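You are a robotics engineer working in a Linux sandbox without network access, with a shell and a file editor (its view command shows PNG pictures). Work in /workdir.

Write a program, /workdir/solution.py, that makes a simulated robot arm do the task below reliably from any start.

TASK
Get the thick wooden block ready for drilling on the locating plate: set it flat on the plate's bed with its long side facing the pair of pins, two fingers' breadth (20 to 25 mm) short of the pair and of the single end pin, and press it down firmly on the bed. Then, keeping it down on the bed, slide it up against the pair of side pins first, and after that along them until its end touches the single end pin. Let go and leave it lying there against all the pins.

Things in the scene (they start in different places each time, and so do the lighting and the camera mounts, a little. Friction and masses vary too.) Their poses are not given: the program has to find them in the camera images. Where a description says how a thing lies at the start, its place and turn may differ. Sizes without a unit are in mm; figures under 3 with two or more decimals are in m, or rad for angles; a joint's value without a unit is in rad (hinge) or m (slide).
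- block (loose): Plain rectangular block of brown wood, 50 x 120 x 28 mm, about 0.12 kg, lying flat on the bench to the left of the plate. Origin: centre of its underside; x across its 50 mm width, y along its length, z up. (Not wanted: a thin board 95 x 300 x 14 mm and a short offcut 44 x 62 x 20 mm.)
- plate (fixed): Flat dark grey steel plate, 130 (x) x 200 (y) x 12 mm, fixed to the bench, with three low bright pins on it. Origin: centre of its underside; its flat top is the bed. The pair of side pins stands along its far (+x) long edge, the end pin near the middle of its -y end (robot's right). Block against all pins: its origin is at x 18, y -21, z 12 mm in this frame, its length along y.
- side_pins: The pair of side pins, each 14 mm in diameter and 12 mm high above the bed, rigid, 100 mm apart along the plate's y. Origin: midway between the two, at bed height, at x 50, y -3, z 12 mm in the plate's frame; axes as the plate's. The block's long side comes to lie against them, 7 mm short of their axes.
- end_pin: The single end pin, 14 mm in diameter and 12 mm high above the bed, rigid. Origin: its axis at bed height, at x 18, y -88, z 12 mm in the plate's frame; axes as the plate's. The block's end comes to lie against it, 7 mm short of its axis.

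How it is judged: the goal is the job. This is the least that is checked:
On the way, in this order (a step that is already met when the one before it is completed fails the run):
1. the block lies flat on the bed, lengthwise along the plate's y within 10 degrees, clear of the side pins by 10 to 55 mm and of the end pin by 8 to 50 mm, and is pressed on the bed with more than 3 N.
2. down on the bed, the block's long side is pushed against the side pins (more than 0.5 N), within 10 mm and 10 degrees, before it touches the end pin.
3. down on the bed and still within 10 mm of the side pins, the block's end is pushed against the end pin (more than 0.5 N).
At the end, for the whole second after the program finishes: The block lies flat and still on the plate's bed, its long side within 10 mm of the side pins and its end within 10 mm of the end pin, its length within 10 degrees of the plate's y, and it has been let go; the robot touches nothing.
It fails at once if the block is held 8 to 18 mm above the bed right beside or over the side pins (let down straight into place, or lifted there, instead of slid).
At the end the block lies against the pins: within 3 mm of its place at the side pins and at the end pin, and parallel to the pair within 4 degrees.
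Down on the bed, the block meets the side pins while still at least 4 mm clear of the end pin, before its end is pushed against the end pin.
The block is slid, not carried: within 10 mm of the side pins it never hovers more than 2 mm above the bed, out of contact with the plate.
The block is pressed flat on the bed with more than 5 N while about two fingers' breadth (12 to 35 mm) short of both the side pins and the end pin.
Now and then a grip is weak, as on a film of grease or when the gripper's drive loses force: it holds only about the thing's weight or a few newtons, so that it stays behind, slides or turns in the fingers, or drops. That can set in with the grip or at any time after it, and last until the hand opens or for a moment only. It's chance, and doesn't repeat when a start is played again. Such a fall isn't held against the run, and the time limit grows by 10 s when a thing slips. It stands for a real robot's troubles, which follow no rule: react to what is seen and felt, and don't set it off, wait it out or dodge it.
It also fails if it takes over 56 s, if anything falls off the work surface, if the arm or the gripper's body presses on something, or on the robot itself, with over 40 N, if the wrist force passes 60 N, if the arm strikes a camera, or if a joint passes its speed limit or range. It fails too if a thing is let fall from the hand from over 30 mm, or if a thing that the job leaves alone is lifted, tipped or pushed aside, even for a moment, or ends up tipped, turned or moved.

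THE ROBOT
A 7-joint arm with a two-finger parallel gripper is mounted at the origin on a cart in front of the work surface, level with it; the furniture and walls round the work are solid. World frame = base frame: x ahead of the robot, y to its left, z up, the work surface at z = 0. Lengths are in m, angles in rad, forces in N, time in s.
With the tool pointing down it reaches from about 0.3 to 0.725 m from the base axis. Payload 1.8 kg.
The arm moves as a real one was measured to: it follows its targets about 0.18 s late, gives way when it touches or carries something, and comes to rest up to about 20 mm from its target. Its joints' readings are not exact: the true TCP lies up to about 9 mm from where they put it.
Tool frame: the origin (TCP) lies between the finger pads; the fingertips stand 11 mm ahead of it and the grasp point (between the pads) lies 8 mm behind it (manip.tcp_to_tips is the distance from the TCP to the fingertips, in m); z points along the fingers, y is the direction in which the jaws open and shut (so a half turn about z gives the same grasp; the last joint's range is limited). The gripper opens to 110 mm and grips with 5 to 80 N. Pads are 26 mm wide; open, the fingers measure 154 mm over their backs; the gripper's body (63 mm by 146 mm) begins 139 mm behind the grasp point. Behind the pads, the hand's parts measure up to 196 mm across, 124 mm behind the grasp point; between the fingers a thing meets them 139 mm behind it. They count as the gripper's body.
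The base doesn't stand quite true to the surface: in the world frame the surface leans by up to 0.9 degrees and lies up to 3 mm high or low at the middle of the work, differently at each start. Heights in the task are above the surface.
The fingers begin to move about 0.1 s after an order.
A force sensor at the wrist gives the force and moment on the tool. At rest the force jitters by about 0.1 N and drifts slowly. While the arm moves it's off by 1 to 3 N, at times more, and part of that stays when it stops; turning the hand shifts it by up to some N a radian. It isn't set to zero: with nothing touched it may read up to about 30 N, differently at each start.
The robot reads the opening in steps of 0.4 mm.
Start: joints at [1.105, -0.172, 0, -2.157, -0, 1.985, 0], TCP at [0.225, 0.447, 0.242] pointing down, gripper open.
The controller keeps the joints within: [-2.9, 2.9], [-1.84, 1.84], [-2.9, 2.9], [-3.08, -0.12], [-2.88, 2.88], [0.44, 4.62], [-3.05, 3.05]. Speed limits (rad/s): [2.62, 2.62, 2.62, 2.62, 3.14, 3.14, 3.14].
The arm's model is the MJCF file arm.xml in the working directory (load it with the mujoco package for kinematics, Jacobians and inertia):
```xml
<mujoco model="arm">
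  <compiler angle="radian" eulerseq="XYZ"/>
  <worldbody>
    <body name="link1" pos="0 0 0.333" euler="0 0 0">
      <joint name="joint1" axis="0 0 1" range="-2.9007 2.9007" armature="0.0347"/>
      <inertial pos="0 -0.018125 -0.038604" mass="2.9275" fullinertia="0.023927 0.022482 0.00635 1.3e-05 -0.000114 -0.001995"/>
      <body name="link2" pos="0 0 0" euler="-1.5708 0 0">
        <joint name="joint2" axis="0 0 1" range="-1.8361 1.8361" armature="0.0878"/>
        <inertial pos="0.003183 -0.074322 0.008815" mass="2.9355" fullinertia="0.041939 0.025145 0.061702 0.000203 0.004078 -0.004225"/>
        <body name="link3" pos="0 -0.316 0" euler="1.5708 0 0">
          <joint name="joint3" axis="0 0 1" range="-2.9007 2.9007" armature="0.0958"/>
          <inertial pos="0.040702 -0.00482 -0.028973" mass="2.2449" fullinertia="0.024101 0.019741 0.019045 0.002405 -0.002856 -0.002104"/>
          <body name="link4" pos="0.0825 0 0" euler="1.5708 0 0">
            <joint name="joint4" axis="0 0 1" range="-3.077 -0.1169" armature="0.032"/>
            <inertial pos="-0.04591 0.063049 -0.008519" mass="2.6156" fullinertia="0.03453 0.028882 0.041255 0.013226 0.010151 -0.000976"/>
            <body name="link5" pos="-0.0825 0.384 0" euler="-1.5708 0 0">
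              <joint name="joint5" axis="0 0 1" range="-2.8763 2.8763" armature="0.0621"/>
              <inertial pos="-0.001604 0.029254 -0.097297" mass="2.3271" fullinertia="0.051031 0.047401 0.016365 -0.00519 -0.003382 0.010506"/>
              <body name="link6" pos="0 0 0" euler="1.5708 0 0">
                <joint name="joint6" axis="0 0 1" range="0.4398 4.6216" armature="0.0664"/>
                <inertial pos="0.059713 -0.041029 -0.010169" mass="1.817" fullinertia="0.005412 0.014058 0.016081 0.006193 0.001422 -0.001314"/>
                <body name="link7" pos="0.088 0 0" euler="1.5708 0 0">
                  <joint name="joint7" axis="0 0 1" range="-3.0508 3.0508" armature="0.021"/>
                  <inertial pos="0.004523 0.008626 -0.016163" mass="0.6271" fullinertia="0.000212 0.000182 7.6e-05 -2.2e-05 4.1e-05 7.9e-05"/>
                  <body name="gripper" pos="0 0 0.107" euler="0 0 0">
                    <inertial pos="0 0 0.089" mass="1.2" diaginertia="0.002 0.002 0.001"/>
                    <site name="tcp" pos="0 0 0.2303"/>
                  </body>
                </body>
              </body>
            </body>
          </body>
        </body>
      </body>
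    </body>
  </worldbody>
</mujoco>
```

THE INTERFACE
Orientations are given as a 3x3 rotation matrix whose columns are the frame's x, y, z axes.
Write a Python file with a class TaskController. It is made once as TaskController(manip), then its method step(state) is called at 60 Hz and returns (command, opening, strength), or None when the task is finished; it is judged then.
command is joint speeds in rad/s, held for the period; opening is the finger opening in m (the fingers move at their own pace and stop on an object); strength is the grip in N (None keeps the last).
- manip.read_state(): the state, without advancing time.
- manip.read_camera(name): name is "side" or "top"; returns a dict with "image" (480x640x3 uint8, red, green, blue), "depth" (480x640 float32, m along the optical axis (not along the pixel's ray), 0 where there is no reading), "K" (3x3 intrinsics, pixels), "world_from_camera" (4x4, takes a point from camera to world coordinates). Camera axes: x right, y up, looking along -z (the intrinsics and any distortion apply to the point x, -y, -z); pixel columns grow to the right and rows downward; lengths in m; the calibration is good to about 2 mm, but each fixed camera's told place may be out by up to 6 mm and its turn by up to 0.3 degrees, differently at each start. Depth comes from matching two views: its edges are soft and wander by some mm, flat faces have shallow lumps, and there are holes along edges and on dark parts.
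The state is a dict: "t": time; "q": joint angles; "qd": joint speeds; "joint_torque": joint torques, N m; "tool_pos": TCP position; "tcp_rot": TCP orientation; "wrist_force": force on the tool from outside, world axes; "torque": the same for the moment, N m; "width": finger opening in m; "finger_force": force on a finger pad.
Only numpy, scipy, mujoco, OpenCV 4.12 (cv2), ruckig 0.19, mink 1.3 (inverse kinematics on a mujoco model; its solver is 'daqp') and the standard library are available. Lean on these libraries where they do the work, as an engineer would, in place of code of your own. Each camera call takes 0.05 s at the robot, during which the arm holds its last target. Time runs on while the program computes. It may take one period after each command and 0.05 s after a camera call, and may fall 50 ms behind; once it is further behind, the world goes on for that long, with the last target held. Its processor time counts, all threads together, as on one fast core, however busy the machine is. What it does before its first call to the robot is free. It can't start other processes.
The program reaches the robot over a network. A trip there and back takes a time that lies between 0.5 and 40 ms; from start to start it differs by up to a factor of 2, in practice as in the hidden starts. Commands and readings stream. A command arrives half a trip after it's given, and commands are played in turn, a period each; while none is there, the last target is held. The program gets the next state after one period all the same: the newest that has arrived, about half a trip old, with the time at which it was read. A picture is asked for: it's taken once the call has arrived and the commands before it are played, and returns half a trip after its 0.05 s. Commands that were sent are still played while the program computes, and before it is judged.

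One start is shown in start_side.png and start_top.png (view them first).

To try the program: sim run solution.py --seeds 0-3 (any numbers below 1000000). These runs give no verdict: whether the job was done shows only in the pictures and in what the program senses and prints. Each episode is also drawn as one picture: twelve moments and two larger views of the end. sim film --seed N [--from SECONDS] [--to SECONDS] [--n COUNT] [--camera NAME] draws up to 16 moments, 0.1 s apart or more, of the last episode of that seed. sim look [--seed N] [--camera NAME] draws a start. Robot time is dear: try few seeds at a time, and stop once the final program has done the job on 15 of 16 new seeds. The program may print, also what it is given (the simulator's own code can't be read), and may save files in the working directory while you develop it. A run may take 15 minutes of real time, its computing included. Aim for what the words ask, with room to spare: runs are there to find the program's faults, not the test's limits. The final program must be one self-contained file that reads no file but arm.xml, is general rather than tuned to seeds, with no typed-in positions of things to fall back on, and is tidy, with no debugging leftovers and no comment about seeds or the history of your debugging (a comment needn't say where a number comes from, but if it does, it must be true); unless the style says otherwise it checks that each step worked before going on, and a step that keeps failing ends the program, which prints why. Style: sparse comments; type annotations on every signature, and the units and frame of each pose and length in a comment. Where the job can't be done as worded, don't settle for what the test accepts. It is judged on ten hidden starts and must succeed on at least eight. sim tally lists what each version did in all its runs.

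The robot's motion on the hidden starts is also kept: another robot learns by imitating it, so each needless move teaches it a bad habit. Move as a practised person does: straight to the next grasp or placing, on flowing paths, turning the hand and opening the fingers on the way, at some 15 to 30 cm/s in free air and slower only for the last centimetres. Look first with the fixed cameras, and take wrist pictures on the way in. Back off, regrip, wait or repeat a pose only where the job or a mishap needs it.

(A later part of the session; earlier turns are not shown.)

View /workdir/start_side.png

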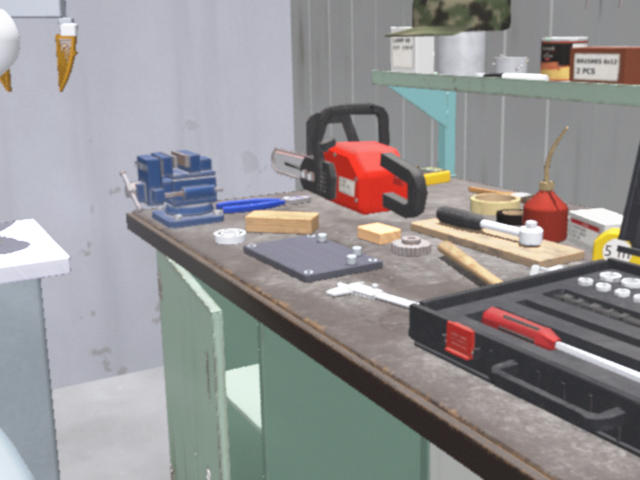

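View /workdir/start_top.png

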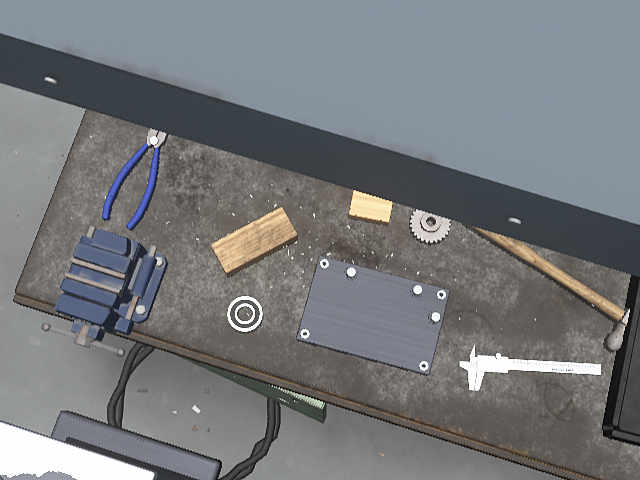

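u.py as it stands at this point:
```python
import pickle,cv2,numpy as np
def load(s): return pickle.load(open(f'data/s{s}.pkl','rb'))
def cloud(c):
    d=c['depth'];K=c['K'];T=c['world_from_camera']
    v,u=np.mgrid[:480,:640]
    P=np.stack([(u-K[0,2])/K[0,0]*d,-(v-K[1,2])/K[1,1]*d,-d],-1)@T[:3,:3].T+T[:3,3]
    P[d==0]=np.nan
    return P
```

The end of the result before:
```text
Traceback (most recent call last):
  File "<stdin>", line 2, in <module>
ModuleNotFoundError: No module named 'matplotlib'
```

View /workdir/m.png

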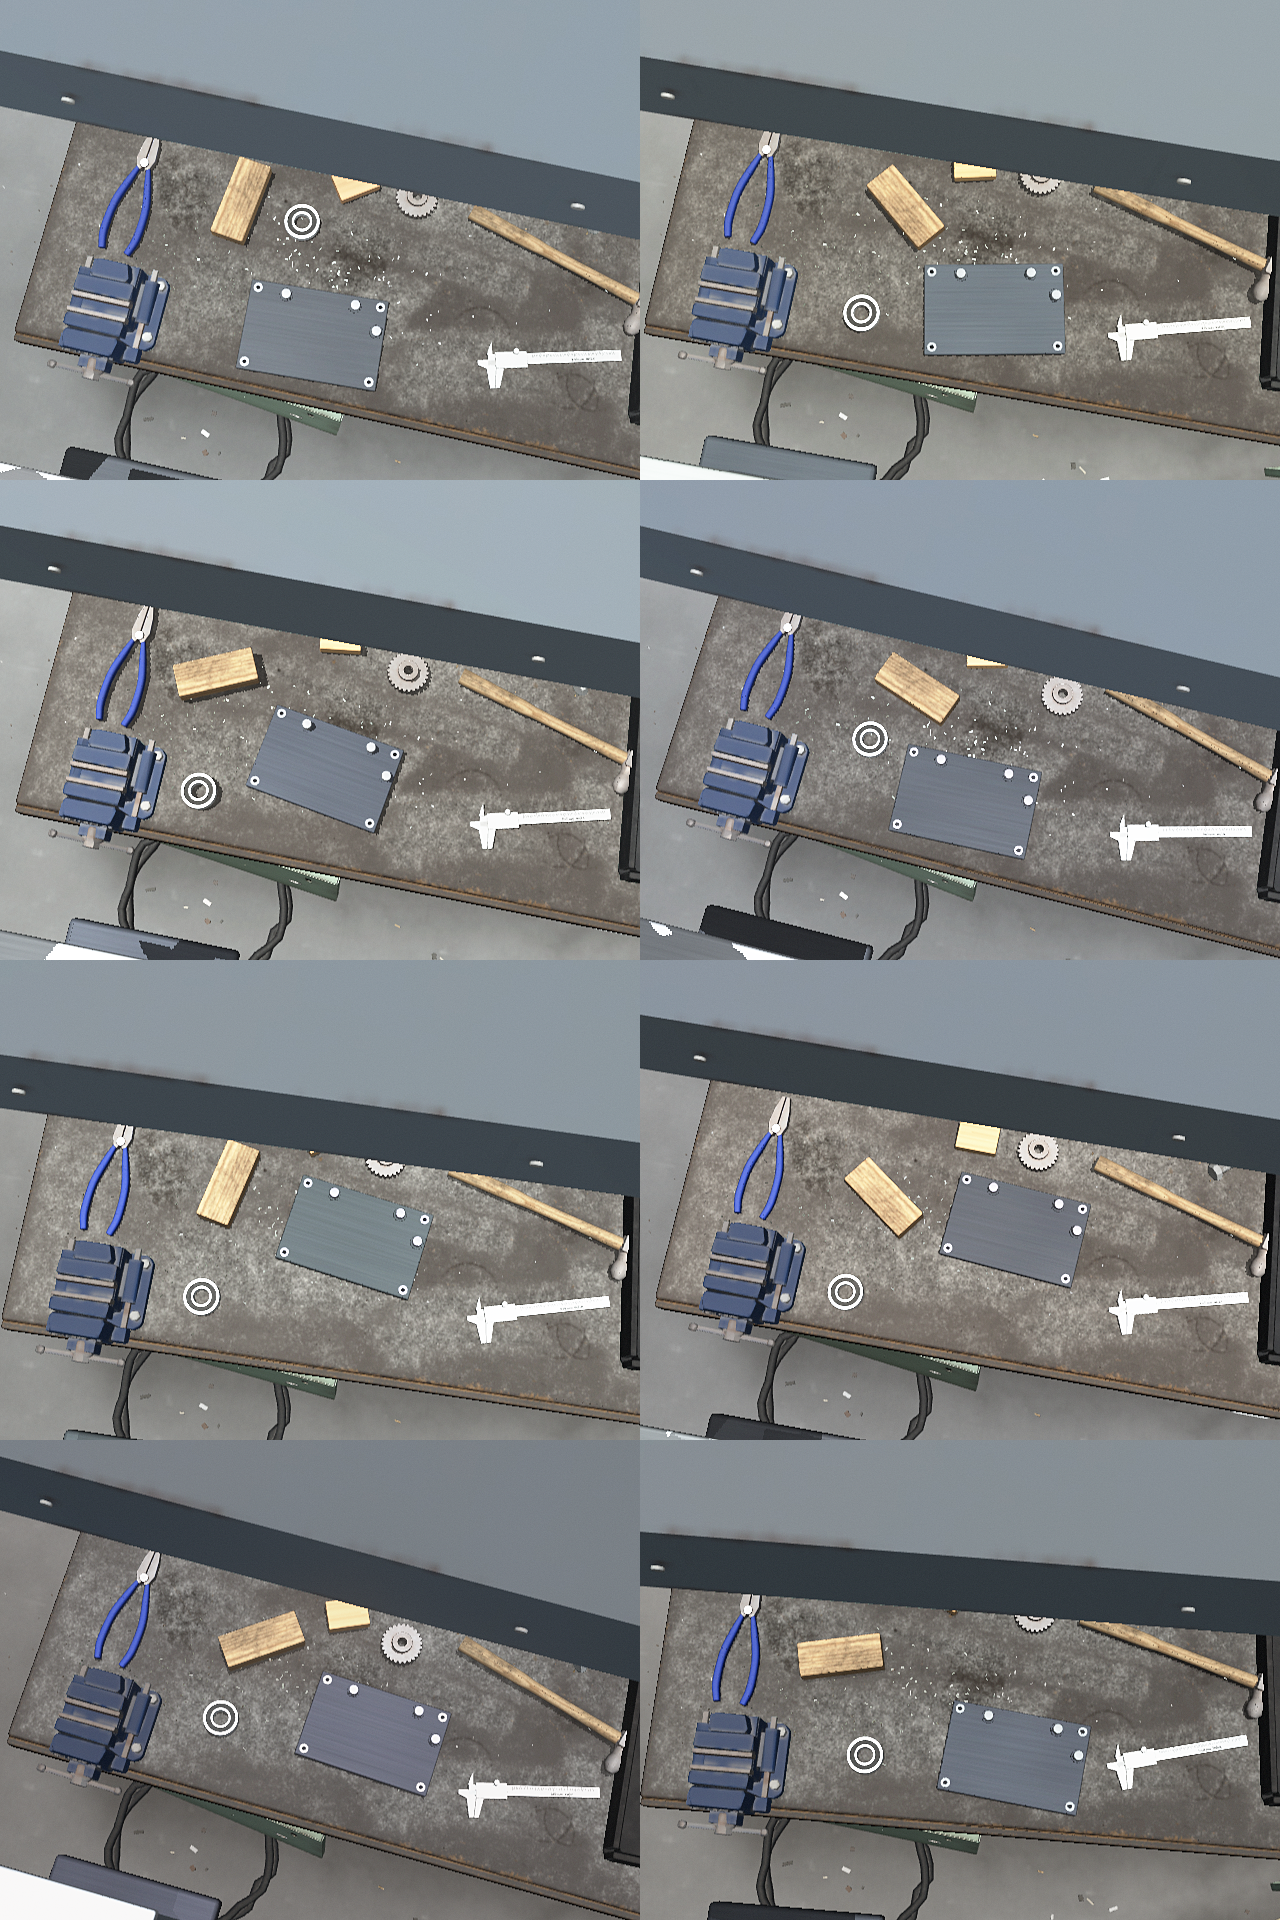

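```bash
cd /workdir; cat >> u.py <<'E'
def cm(z,a,b):
    o=cv2.applyColorMap(np.uint8(np.clip((np.nan_to_num(z)-a)/(b-a),0,1)*255),cv2.COLORMAP_TURBO); o[np.isnan(z)]=0; return o
E
python - <<'E'
from u import *
cols=[]
for i,s in enumerate((0,3)):
    d=load(s)
    P=cloud(d['top'][0]);Q=cloud(d['side'][0])
    print(np.nanstd((P-cloud(d['top'][1]))[200:350,200:400,2]))
    A=np.vstack([P.reshape(-1,3),Q.reshape(-1,3)]);A=A[(abs(A[:,1]+.3)<.79)&(A[:,0]<1.19)&(A[:,0]>0)&(A[:,2]>-.05)&(A[:,2]<1.1)]
    A=A[np.argsort(A[:,2])]
    M=np.full((480,640),np.nan)
    if i==0: A=A[A[:,2]<.6];M[(479-A[:,0]*400).astype(int),(320-(A[:,1]+.3)*400).astype(int)]=A[:,2];M=cm(M,-.02,.15)
    else: M[(459-A[:,2]*400).astype(int),(A[:,0]*400).astype(int)]=A[:,1];M=cm(M,-1,.5)
    M[::-40]=90;M[:,::40]=90
    cols.append(np.vstack([cv2.resize(cm(P[150:390,130:450,2],-.01,.04),(640,480),interpolation=0),cv2.resize(cm(Q[120:360,160:480,2],-.01,.04),(640,480),interpolation=0),M]))
cv2.imwrite('m2.png',np.hstack(cols))
E
```

View /workdir/m2.png

```text
0.004050677984130609
0.00430515016751851
```

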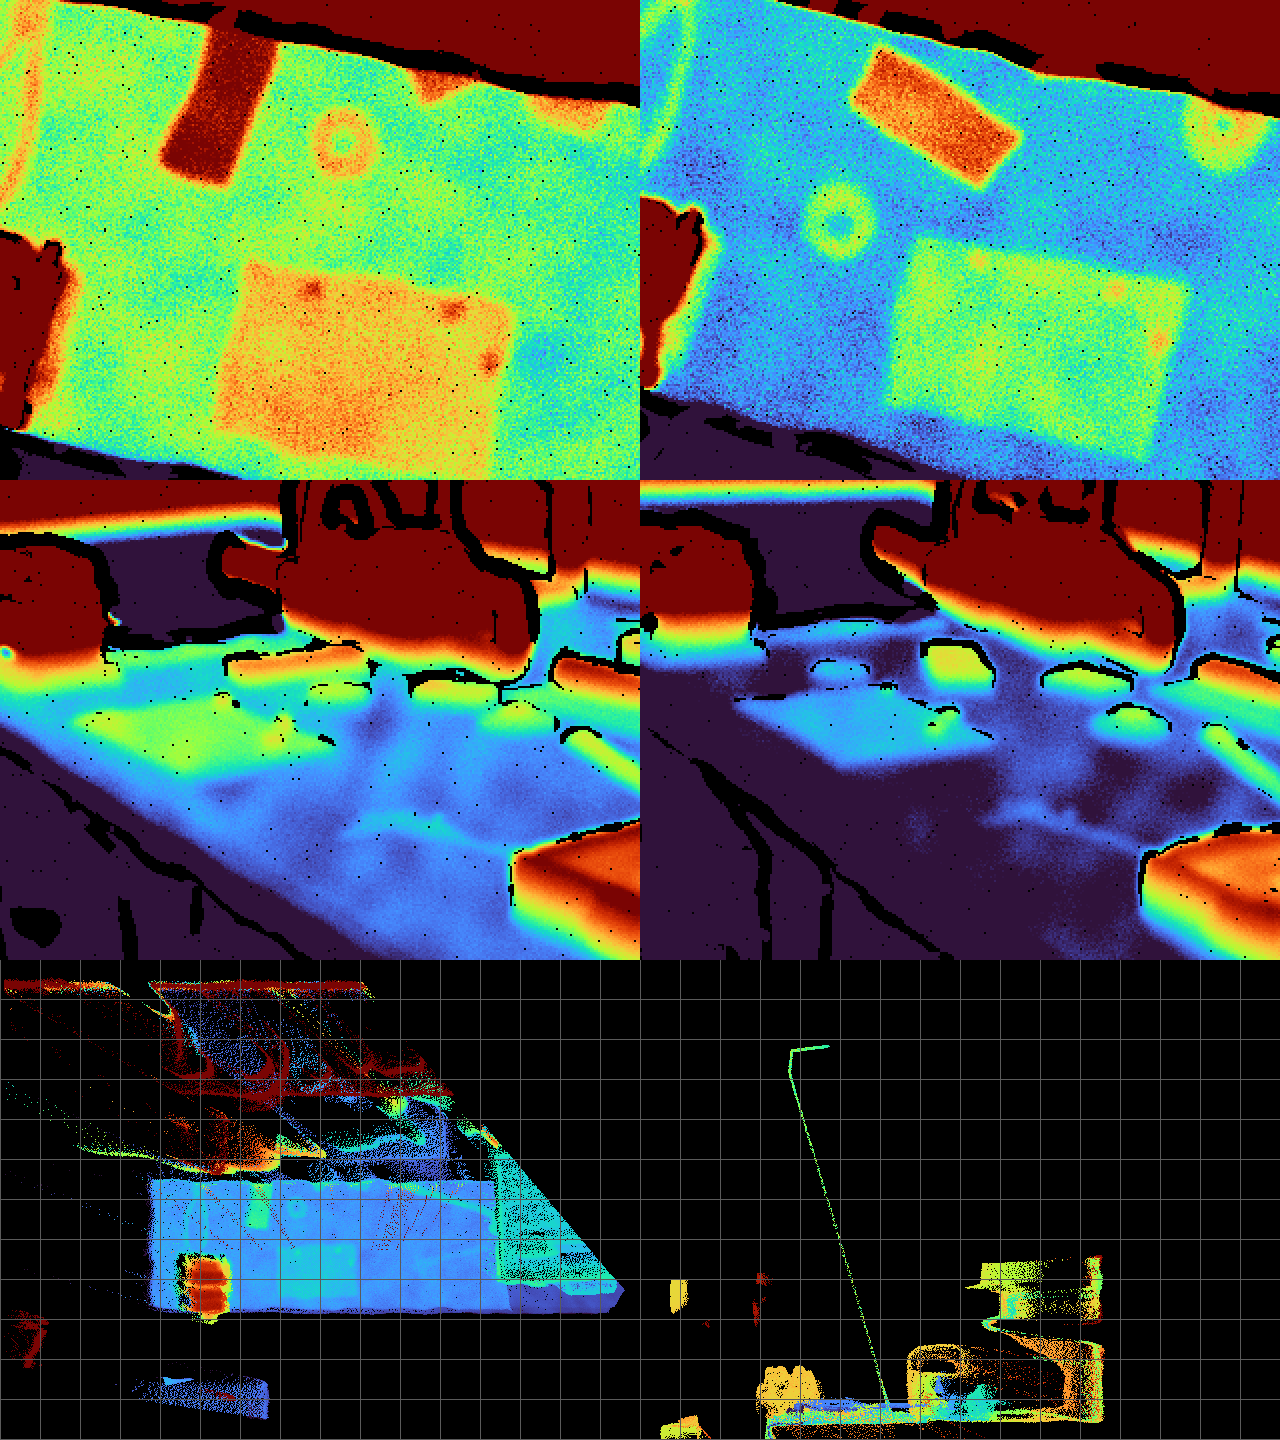

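```bash
cd /workdir; python - <<'E'
from u import *
rows=[]
for s,(x,y) in ((2,(160,150)),(5,(190,170))):
    d=load(s); im=d['top'][0]['image'][y:y+130,x:x+270]
    f=im.astype(float); w=(f[...,0]-f[...,2])/(f[...,0]+f[...,2]+20)
    rows.append(np.hstack([cv2.resize(a,None,fx=3,fy=3,interpolation=0) for a in (im[...,::-1],cm(w,-.1,.45))]))
    im=d['side'][0]['image'][170:300,180:450]
    f=im.astype(float); w=(f[...,0]-f[...,2])/(f[...,0]+f[...,2]+20)
    rows.append(np.hstack([cv2.resize(a,None,fx=3,fy=3,interpolation=0) for a in (im[...,::-1],cm(w,-.1,.45))]))
cv2.imwrite('m.png',np.vstack(rows))
E
```

View /workdir/m.png

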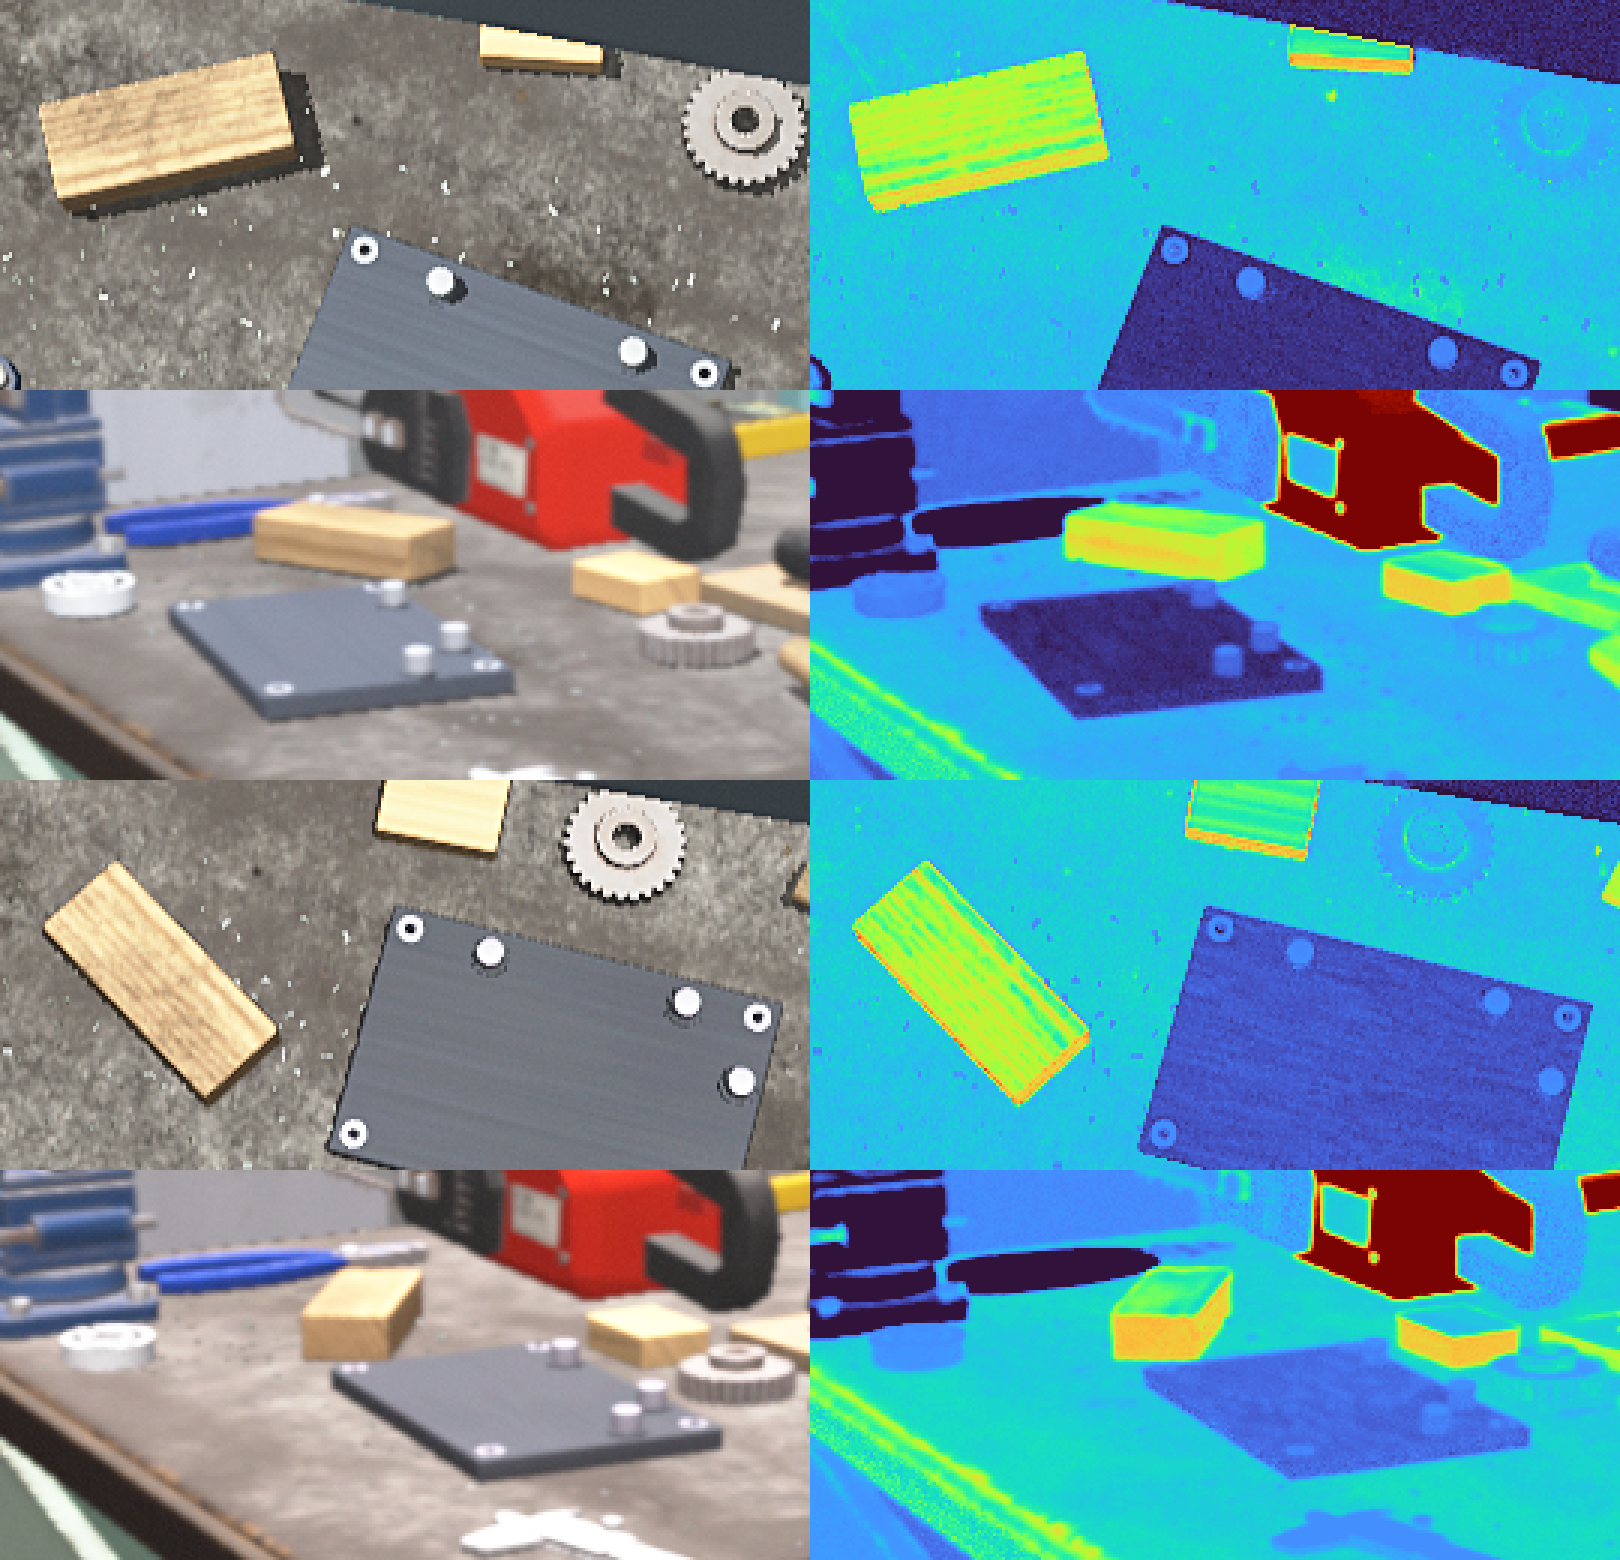

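```bash
cd /workdir; cat > vis.py <<'E'
"""Sets the wooden block on the locating plate, presses it down and slides it against the pins.

Lengths are in m, angles in rad, forces in N and times in s. Poses are in the world frame unless
a comment names another.
"""
from __future__ import annotations

from collections import deque
from dataclasses import dataclass
from itertools import combinations, product
from typing import Any, Callable, Generator, Optional, Sequence

import cv2
import mink
import mujoco
import numpy as np
import ruckig
from scipy.ndimage import map_coordinates
from scipy.optimize import least_squares
from scipy.spatial.distance import cdist
from scipy.spatial.transform import Rotation

Array = np.ndarray

BLOCK = np.array([0.050, 0.120, 0.028])  # m, block frame
PLATE = np.array([0.130, 0.200, 0.012])  # m, plate frame
PIN_RADIUS = 0.007  # m
PIN_TOPS = np.array([[0.050, 0.047, 0.024], [0.050, -0.053, 0.024], [0.018, -0.088, 0.024]])  # m, plate frame
SEAT = np.array([0.018, -0.021, 0.012])  # m, plate frame: the block's origin against the pins
UP = np.array([0.0, 0.0, 1.0])


class Failure(Exception):
    """A step cannot be completed."""


@dataclass
class Pose:
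    pos: Array  # m, parent frame
    rot: Array  # columns are the axes in the parent frame

    def apply(self, points: Array) -> Array:
        """Points in m, own frame -> parent frame."""
        return points @ self.rot.T + self.pos

    def local(self, points: Array) -> Array:
        """Points in m, parent frame -> own frame."""
        return (points - self.pos) @ self.rot

    @property
    def yaw(self) -> float:
        return float(np.arctan2(self.rot[1, 0], self.rot[0, 0]))


def turn(rotvec: Array) -> Array:
    return cv2.Rodrigues(np.asarray(rotvec, float))[0]


def wrap_half_turn(angle: float) -> float:
    return (angle + np.pi / 2) % np.pi - np.pi / 2


class View:
    """One picture; `shift` (m, world) corrects the camera's told place."""

    def __init__(self, shot: dict[str, Array], shift: Array) -> None:
        self.image, self.depth, self.K = shot["image"], shot["depth"], shot["K"]
        told = shot["world_from_camera"]
        self.camera = Pose(told[:3, 3] + shift, told[:3, :3] * [1, -1, -1])  # m, world; z looks ahead
        red, blue = self.image[..., 0].astype(np.float32), self.image[..., 2].astype(np.float32)
        self.warmth = (red - blue) / (red + blue + 20)  # high on wood, low on steel, even in shadow

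    def project(self, points: Array) -> Array:
        """Points (m, world) -> pixels."""
        scaled = self.camera.local(points) @ self.K.T
        return scaled[..., :2] / scaled[..., 2:]

    def rays(self, pixels: Array) -> Array:
        return np.c_[pixels, np.ones(len(pixels))] @ np.linalg.inv(self.K).T @ self.camera.rot.T

    def at_height(self, pixels: Array, z: float) -> Array:
        """Points (m, world) where the pixels' rays meet the level z (m, world)."""
        rays = self.rays(pixels)
        return self.camera.pos + rays * (z - self.camera.pos[2]) / rays[:, 2:]

    def cloud(self, pixels: Array) -> Array:
        """Points (m, world) of those pixels that have a depth."""
        depth = sample(self.depth, pixels, 0)
        return (self.camera.pos + self.rays(pixels) * depth[:, None])[depth > 0]


def sample(image: Array, pixels: Array, order: int = 1) -> Array:
    return map_coordinates(image, [pixels[..., 1], pixels[..., 0]], order=order, mode="nearest")


def outline(size: Array, eye: Array) -> tuple[Array, Array]:
    """Points and tangents along a box's silhouette from `eye`; all in m, box frame."""
    centre = UP * size / 2
    points, tangents = [], []
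    for (i, j), (si, sj) in product(combinations(range(3), 2), product((-1, 1), repeat=2)):
        if (si * (eye - centre)[i] > size[i] / 2) == (sj * (eye - centre)[j] > size[j] / 2):
            continue
        k = 3 - i - j
        along = np.linspace(-1, 1, int(size[k] / 0.004)) * (size[k] / 2 - 0.004)
        edge = np.zeros((len(along), 3))
        edge[:, i], edge[:, j], edge[:, k] = si * size[i] / 2, sj * size[j] / 2, along
        points.append(edge + centre)
        tangents.append(np.tile(np.eye(3)[k], (len(along), 1)))
    return np.vstack(points), np.vstack(tangents)


def match_outline(view: View, pose: Pose, size: Array, contrast: float, reach: int) -> tuple[Array, Array, Array]:
    """Silhouette points (m, box frame) with the colour edge found within `reach` pixels, and its normal."""
    points, tangents = outline(size, pose.local(view.camera.pos))
    world = pose.apply(points)
    pixels = view.project(world)
    normals = (view.project(pose.apply(points + 0.001 * tangents)) - pixels)[:, ::-1] * [1, -1]
    normals /= np.linalg.norm(normals, axis=1, keepdims=True)
    normals *= np.sign(np.sum(normals * (pixels - pixels.mean(0)), axis=1, keepdims=True))
    offsets = np.arange(-reach - 2, reach + 2.1, 0.5)
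    profile = np.sign(contrast) * sample(view.warmth, pixels[:, None] + offsets[:, None] * normals[:, None])
    drop = profile[:, 2:-6] - profile[:, 6:-2]
    best = drop.argmax(1)
    window = np.take_along_axis(profile, best[:, None] + np.arange(9), 1)
    step = window[:, 0] - window[:, -1]
    inside = np.clip((window - window[:, -1:]) / np.maximum(step, 1e-3)[:, None], 0, 1)
    found = pixels + (offsets[best] + 0.5 * (inside.sum(1) - 0.5))[:, None] * normals
    depth = sample(view.depth, found + 2 * normals, 0)
    hidden = (depth > 0) & (depth < view.camera.local(world)[:, 2] - 0.07)
    good = (step > abs(contrast)) & ~hidden
    return points[good], found[good], normals[good]


def fit_box(views: Sequence[View], guess: Pose, size: Array, contrast: float, freedom: Array,
            reaches: Sequence[int]) -> tuple[Pose, list[int]]:
    """Box pose (m, world) that fits the colour edges, and how many edge points agree in each view.

    `freedom` is the expected error of `guess`: shifts in m and turns in rad, world axes.
    """
    def moved(x: Array) -> Pose:
        return Pose(guess.pos + (x * freedom)[:3], turn((x * freedom)[3:]) @ guess.rot)

    def misses(x: Array) -> list[Array]:
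        pose = moved(x)
        return [np.sum((view.project(pose.apply(points)) - found) * normals, axis=1)
                for view, (points, found, normals) in zip(views, matches)]

    x = np.zeros(6)
    for reach in reaches:
        matches = [match_outline(view, moved(x), size, contrast, reach) for view in views]
        x = least_squares(lambda x: np.concatenate(misses(x) + [x]), x, loss="cauchy",
                          f_scale=reach / 3, max_nfev=8).x
    return moved(x), [int(np.sum(np.abs(miss) < 1.2)) for miss in misses(x)]


WOOD_CONTRAST, STEEL_CONTRAST = 0.08, -0.035
FLAT = np.array([0.02, 0.02, 0.0, 0.0, 0.0, 0.2])  # freedoms of a fit: m and rad, world axes
SHIFTED = np.array([0.02, 0.02, 0.02, 0.0, 0.0, 0.0])
FREE = np.array([0.02, 0.02, 0.02, 0.1, 0.1, 0.2])


def find_plate(top: View) -> Optional[Pose]:
    """The plate's pose (m, world), from the triangle of bright pins on a dark, even bed."""
    grey = cv2.cvtColor(top.image, cv2.COLOR_RGB2GRAY)
    spots = cv2.morphologyEx(grey, cv2.MORPH_TOPHAT, np.ones((17, 17), np.uint8))
    disc = cv2.getStructuringElement(cv2.MORPH_ELLIPSE, (5, 5))
    spans = cdist(PIN_TOPS, PIN_TOPS)
    bed = np.array([(x, y, 1.0) for x in np.linspace(-0.4, 0.2, 7) for y in np.linspace(-0.35, 0.35, 9)]) * PLATE
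    for level in (110, 80, 55):
        _, _, stats, centres = cv2.connectedComponentsWithStats(
            cv2.morphologyEx(np.uint8(spots > level), cv2.MORPH_OPEN, disc))
        blobs = top.at_height(centres, PIN_TOPS[0, 2])
        pin_area = np.pi * (PIN_RADIUS * top.K[0, 0] / top.camera.local(blobs)[:, 2]) ** 2
        blobs = blobs[np.abs(stats[:, cv2.CC_STAT_AREA] / pin_area - 1) < 0.55]
        apart = cdist(blobs, blobs)
        best, least = None, 0.0025
        for a, b in np.argwhere(np.abs(apart - spans[0, 1]) < 0.004):
            for c in np.flatnonzero(np.hypot(apart[a] - spans[0, 2], apart[b] - spans[1, 2]) < 0.005):
                seen = blobs[[a, b, c]]
                cov = (seen - seen.mean(0)).T @ (PIN_TOPS - PIN_TOPS.mean(0))
                rot = turn(UP * np.arctan2(cov[1, 0] - cov[0, 1], cov[0, 0] + cov[1, 1]))
                pose = Pose(seen.mean(0) - rot @ PIN_TOPS.mean(0), rot)
                error = np.linalg.norm(pose.apply(PIN_TOPS) - seen, axis=1).max()
                if error < least and sample(grey, top.project(pose.apply(bed))).std() < 25:
                    best, least = pose, error
        if best is not None:
            return best
    return None


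def find_block(top: View, side: View, plate: Pose) -> Optional[Pose]:
    """The pose (m, world) of the piece of wood whose outline best matches the block's."""
    rim = np.array([(x, y, 0.0) for x in np.linspace(-0.8, 1.6, 25) for y in np.linspace(-1, 1.2, 25)
                    if max(abs(x), abs(y)) > 0.6]) * PLATE
    bench = np.median(top.cloud(top.project(plate.apply(rim)))[:, 2])  # m, world, with the depth's bias
    bench_warmth = np.median(sample(top.warmth, top.project(plate.apply(rim))))
    wood = cv2.morphologyEx(np.uint8(cv2.blur(top.warmth, (3, 3)) > bench_warmth + 0.09), cv2.MORPH_OPEN,
                            np.ones((5, 5), np.uint8))
    count, labels, stats, _ = cv2.connectedComponentsWithStats(wood)
    best, most = None, 40
    for label in range(1, count):
        if stats[label, cv2.CC_STAT_AREA] < 500:
            continue
        pixels = cv2.findNonZero(np.uint8(labels == label))[:, 0]
        cloud = top.cloud(pixels)
        if len(cloud) < 200:
            continue
        height = np.median(cloud[:, 2]) - bench
        patch = top.at_height(pixels, height - BLOCK[2] / 2)
        centre, (width, length), degrees = cv2.minAreaRect(np.float32(patch[:, :2]))
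        if width > length:
            width, length, degrees = length, width, degrees + 90
        if not (0.020 < height < 0.065 and 0.042 < width < 0.068 and 0.080 < length < 0.140):
            continue
        guess = Pose(np.array([*centre, height - BLOCK[2]]), turn(UP * np.radians(degrees)))
        pose, _ = fit_box([top], guess, BLOCK, WOOD_CONTRAST, FLAT, (12, 4))
        pose, agree = fit_box([top, side], pose, BLOCK, WOOD_CONTRAST, FREE, (4, 2))
        if agree[0] > most:
            best, most = pose, agree[0]
    return best
E
cat >> u.py <<'E'
def draw(view,items,c,h=65,w=135,k=3):
    import vis
    x,y=np.int32(view.project(c))-[w,h]
    im=cv2.resize(cv2.getRectSubPix(view.image[...,::-1].copy(),(2*w,2*h),(x+w-.5,y+h-.5)),None,fx=k,fy=k,interpolation=cv2.INTER_CUBIC)
    for pose,size in items:
        for p in view.project(pose.apply(vis.outline(size,pose.local(view.camera.pos))[0])):
            cv2.circle(im,tuple(int(round(a)) for a in (p-[x,y]+.5)*k-.5),1,(0,255,0),-1)
    return im
E
cat > t1.py <<'E'
from u import *
from vis import *
import time
np.set_printoptions(precision=2,suppress=True,linewidth=200)
rows=[]
for s in range(8):
    d=load(s);t0=time.process_time()
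    top=View(d['top'][0],np.zeros(3));side=View(d['side'][0],np.zeros(3))
    p=find_plate(top)
    p2,n=fit_box([top],p,PLATE,STEEL_CONTRAST,FLAT,(3,2))
    p3,n3=fit_box([side],p2,PLATE,STEEL_CONTRAST,SHIFTED,(12,6,3,2))
    side=View(d['side'][0],p2.pos-p3.pos)
    b=find_block(top,side,p2);t1=time.process_time()-t0
    pts,f,nr=match_outline(top,b,BLOCK,WOOD_CONTRAST,2); r=-np.sum((top.project(b.apply(pts))-f)*nr,1)*1.43
    print(s,'plate',p.pos*1e3,round(np.degrees(p.yaw),2),'edge',p.local(p2.pos)*1e3,round(np.degrees(p2.yaw-p.yaw),2),n,'side',(p2.pos-p3.pos)*1e3,n3,'\n   block',b.pos*1e3,Rotation.from_matrix(b.rot).as_euler('xyz',True),'bloat end/side',np.array([np.median(r[abs(pts[:,1])>.059]),np.median(r[abs(pts[:,0])>.0249])]),round(t1,3))
    if s in(0,3,4,7): c=(b.pos+p.pos)/2;rows.append(np.hstack([draw(v,[(b,BLOCK),(p2,PLATE)],c,h=100,w=170,k=2) for v in(top,side)]))
cv2.imwrite('m.png',np.vstack(rows))
E
python t1.py
```

View /workdir/m.png

```text
0 plate [ 421.44 -292.63    0.  ] 2.61 edge [-0.    0.27  0.  ] -0.08 [170] side [ -4.66 -20.94   5.8 ] [155] 
   block [ 591.97 -147.34    2.39] [ 0.22 -2.16 82.5 ] bloat end/side [-0.26  0.11] 0.069
1 plate [ 433.55 -356.61    0.  ] 10.24 edge [0.05 0.2  0.  ] 0.03 [170] side [-24.6  -23.01  13.22] [148] 
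   block [ 557.84 -205.33   -0.04] [ -0.19  -0.99 139.15] bloat end/side [-0.44 -0.1 ] 0.05
2 plate [ 473.53 -306.63    0.  ] -9.55 edge [0.13 0.15 0.  ] 0.04 [170] side [ -0.67 -11.31  -0.12] [149] 
   block [ 581.72 -119.57    4.53] [ 0.3  -2.09 24.62] bloat end/side [-0.12 -0.29] 0.046
3 plate [ 423.68 -321.7     0.  ] 1.98 edge [0.4  0.02 0.  ] -0.08 [169] side [-13.64 -27.49  14.79] [154] 
   block [ 567.8  -212.29    4.05] [ -0.8    2.69 159.91] bloat end/side [-0.53 -0.36] 0.044
Traceback (most recent call last):
  File "/workdir/t1.py", line 14, in <module>
    pts,f,nr=match_outline(top,b,BLOCK,WOOD_CONTRAST,2); r=-np.sum((top.project(b.apply(pts))-f)*nr,1)*1.43
             ~~~~~~~~~~~~~^^^^^^^^^^^^^^^^^^^^^^^^^^^^^
  File "/workdir/vis.py", line 114, in match_outline
    points, tangents = outline(size, pose.local(view.camera.pos))
                                     ^^^^^^^^^^
AttributeError: 'NoneType' object has no attribute 'local'
```

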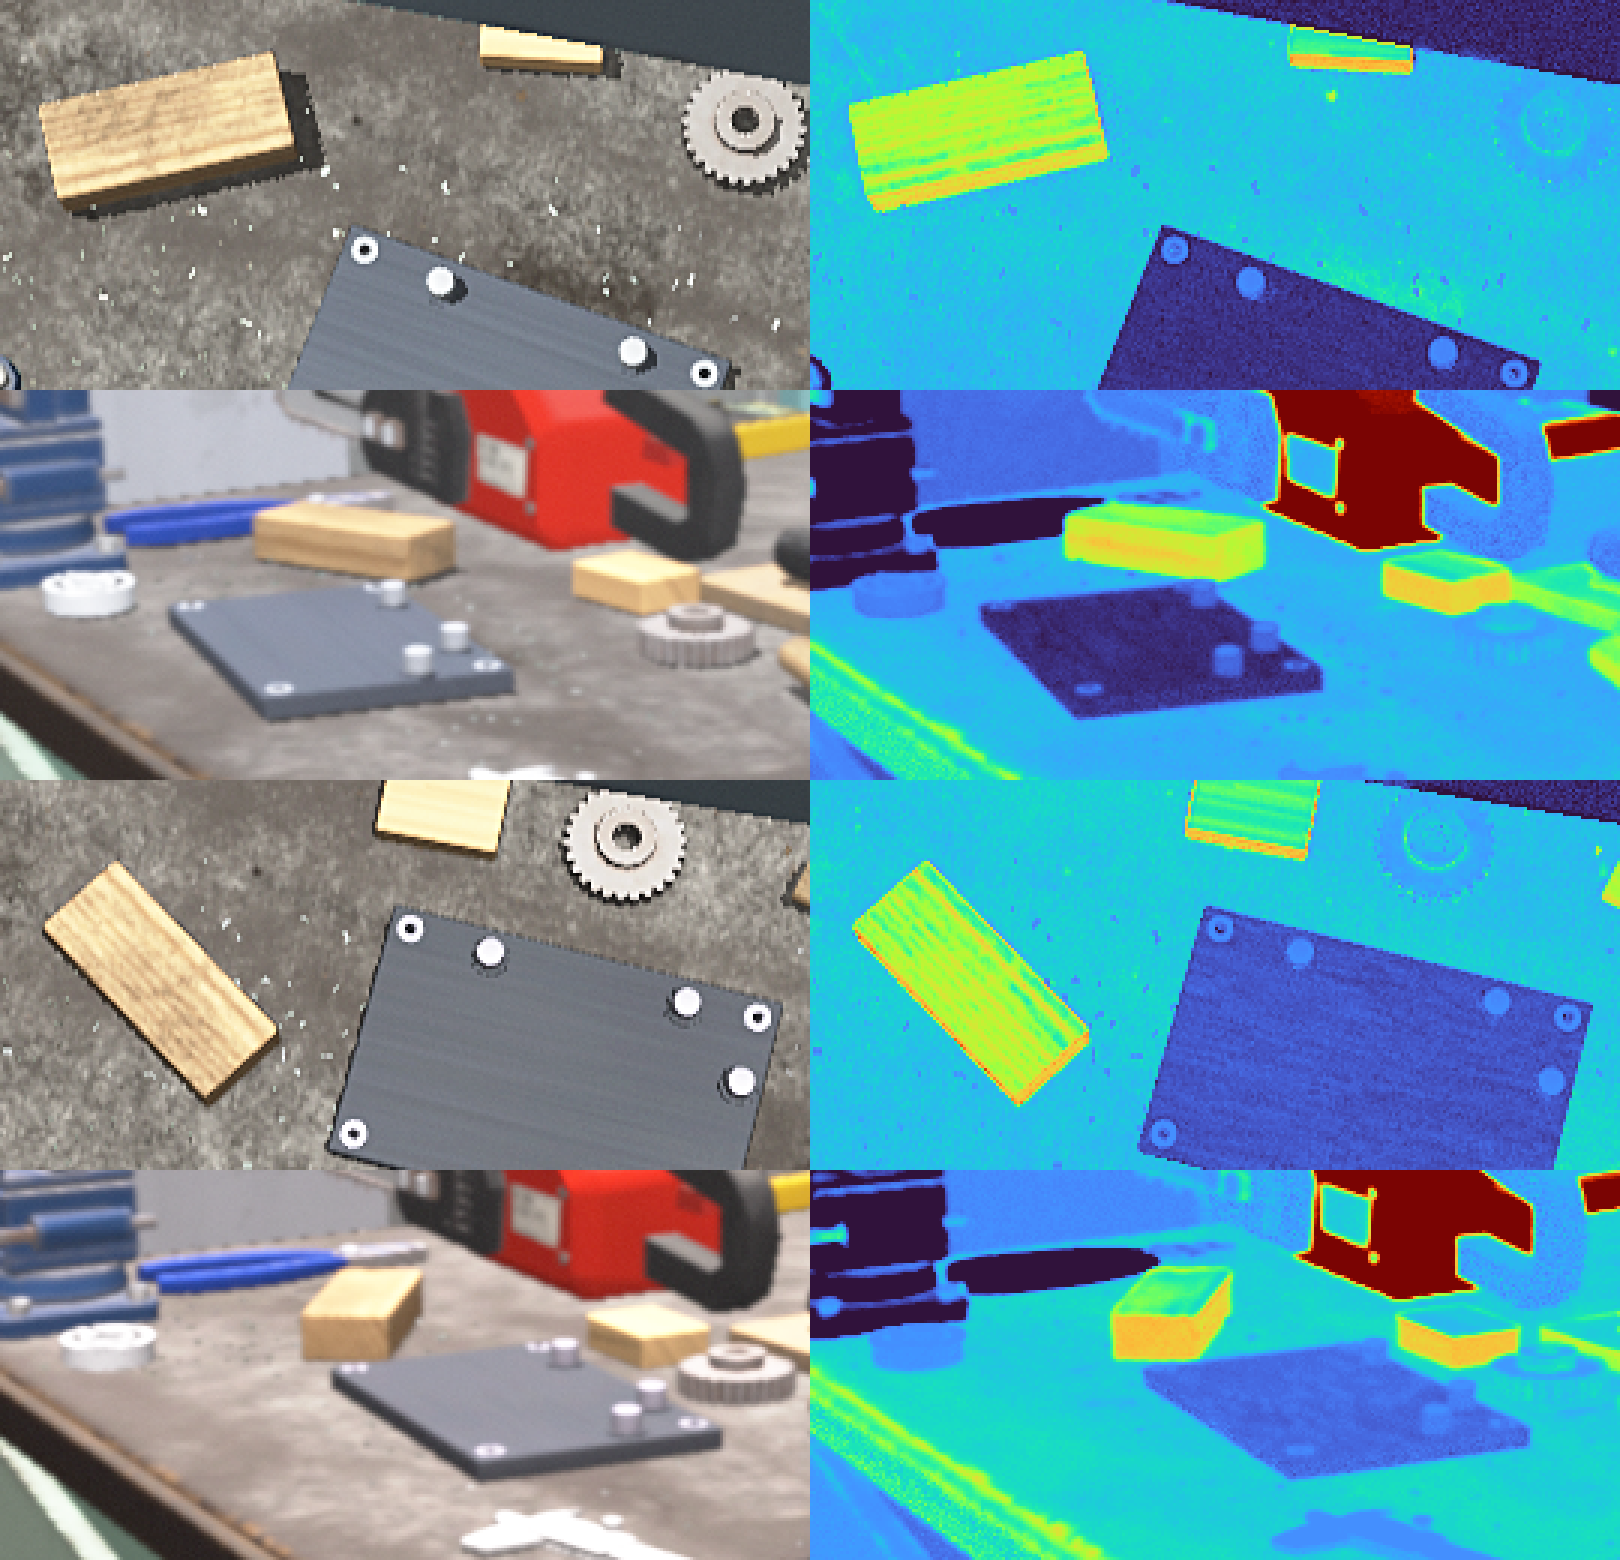

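```bash
cd /workdir; python - <<'E'
s=open('vis.py').read()
s=s.replace("""    bench = np.median(top.cloud(top.project(plate.apply(rim)))[:, 2])  # m, world, with the depth's bias
    bench_warmth = np.median(sample(top.warmth, top.project(plate.apply(rim))))
""","""    around = top.cloud(top.project(plate.apply(rim)))
    around = around[np.abs(around[:, 2]) < 0.035]
    bench = np.median(around[:, 2])  # m, world, with the depth's bias
    bench_warmth = np.median(sample(top.warmth, top.project(around)))
""")
s=s.replace('''def find_block(''','''def align_camera(view: View, plate: Pose) -> Array:
    """The shift (m, world) across its line of sight that makes a camera see the plate at `plate`."""
    seen, _ = fit_box([view], plate, PLATE, STEEL_CONTRAST, SHIFTED, (12, 6, 3, 2))
    sight = seen.pos - view.camera.pos
    shift = plate.pos - seen.pos
    return shift - sight * (shift @ sight) / (sight @ sight)


def find_block(''')
open('vis.py','w').write(s)
s=open('t1.py').read()
s=s.replace("side=View(d['side'][0],p2.pos-p3.pos)","sh=align_camera(side,p2);side=View(d['side'][0],sh)").replace("(p2.pos-p3.pos)*1e3","sh*1e3")
open('t1.py','w').write(s)
E
python t1.py
```

View /workdir/m.png

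```text
0 plate [ 421.44 -292.63    0.  ] 2.61 edge [-0.    0.27  0.  ] -0.08 [170] side [ 4.04 -1.7   0.47] [155] 
   block [ 592.13 -147.35    1.71] [-0.23 -1.56 82.38] bloat end/side [-0.31  0.04] 0.072
1 plate [ 433.55 -356.61    0.  ] 10.24 edge [0.05 0.2  0.  ] 0.03 [170] side [-10.28   6.19   3.4 ] [148] 
   block [ 557.79 -205.43   -1.13] [  0.37  -0.4  139.31] bloat end/side [-0.45  0.01] 0.062
2 plate [ 473.53 -306.63    0.  ] -9.55 edge [0.13 0.15 0.  ] 0.04 [170] side [ 3.6  -2.5  -2.65] [149] 
   block [ 581.79 -119.51    4.01] [ 0.19 -1.77 24.58] bloat end/side [-0.15 -0.31] 0.059
3 plate [ 423.68 -321.7     0.  ] 1.98 edge [0.4  0.02 0.  ] -0.08 [169] side [0.25 1.7  6.19] [154] 
   block [ 567.91 -211.82    1.91] [  0.04   2.44 159.48] bloat end/side [-0.51 -0.17] 0.058
4 plate [ 516.5  -354.74    0.  ] -9.59 edge [0.57 0.26 0.  ] -0.4 [170] side [-4.76  2.19 -1.62] [150] 
   block [ 566.73 -161.98    0.09] [ 0.7  -0.72 76.73] bloat end/side [-0.87 -0.29] 0.068
5 plate [ 520.35 -376.94    0.  ] -5.13 edge [1.19 0.23 0.  ] -0.08 [160] side [-3.25  0.73 -3.69] [122] 
   block [ 531.08 -176.28   10.59] [ -8.32  -0.13 143.47] bloat end/side [-0.65 -1.91] 0.077
6 plate [ 479.08 -391.11    0.  ] -2.75 edge [-0.08  0.05  0.  ] 0.02 [170] side [-0.67 -1.82 -6.62] [147] 
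   block [ 567.4  -194.11   -0.3 ] [ 0.23 -0.62 35.53] bloat end/side [ 0.06 -0.25] 0.054
7 plate [ 431.16 -397.23    0.  ] -6.36 edge [0.38 0.26 0.  ] 0.13 [170] side [ 5.68 -2.83 -0.04] [151] 
   block [ 556.49 -136.17    5.  ] [ 0.51 -2.23 11.99] bloat end/side [-0.18 -0.22] 0.05
```

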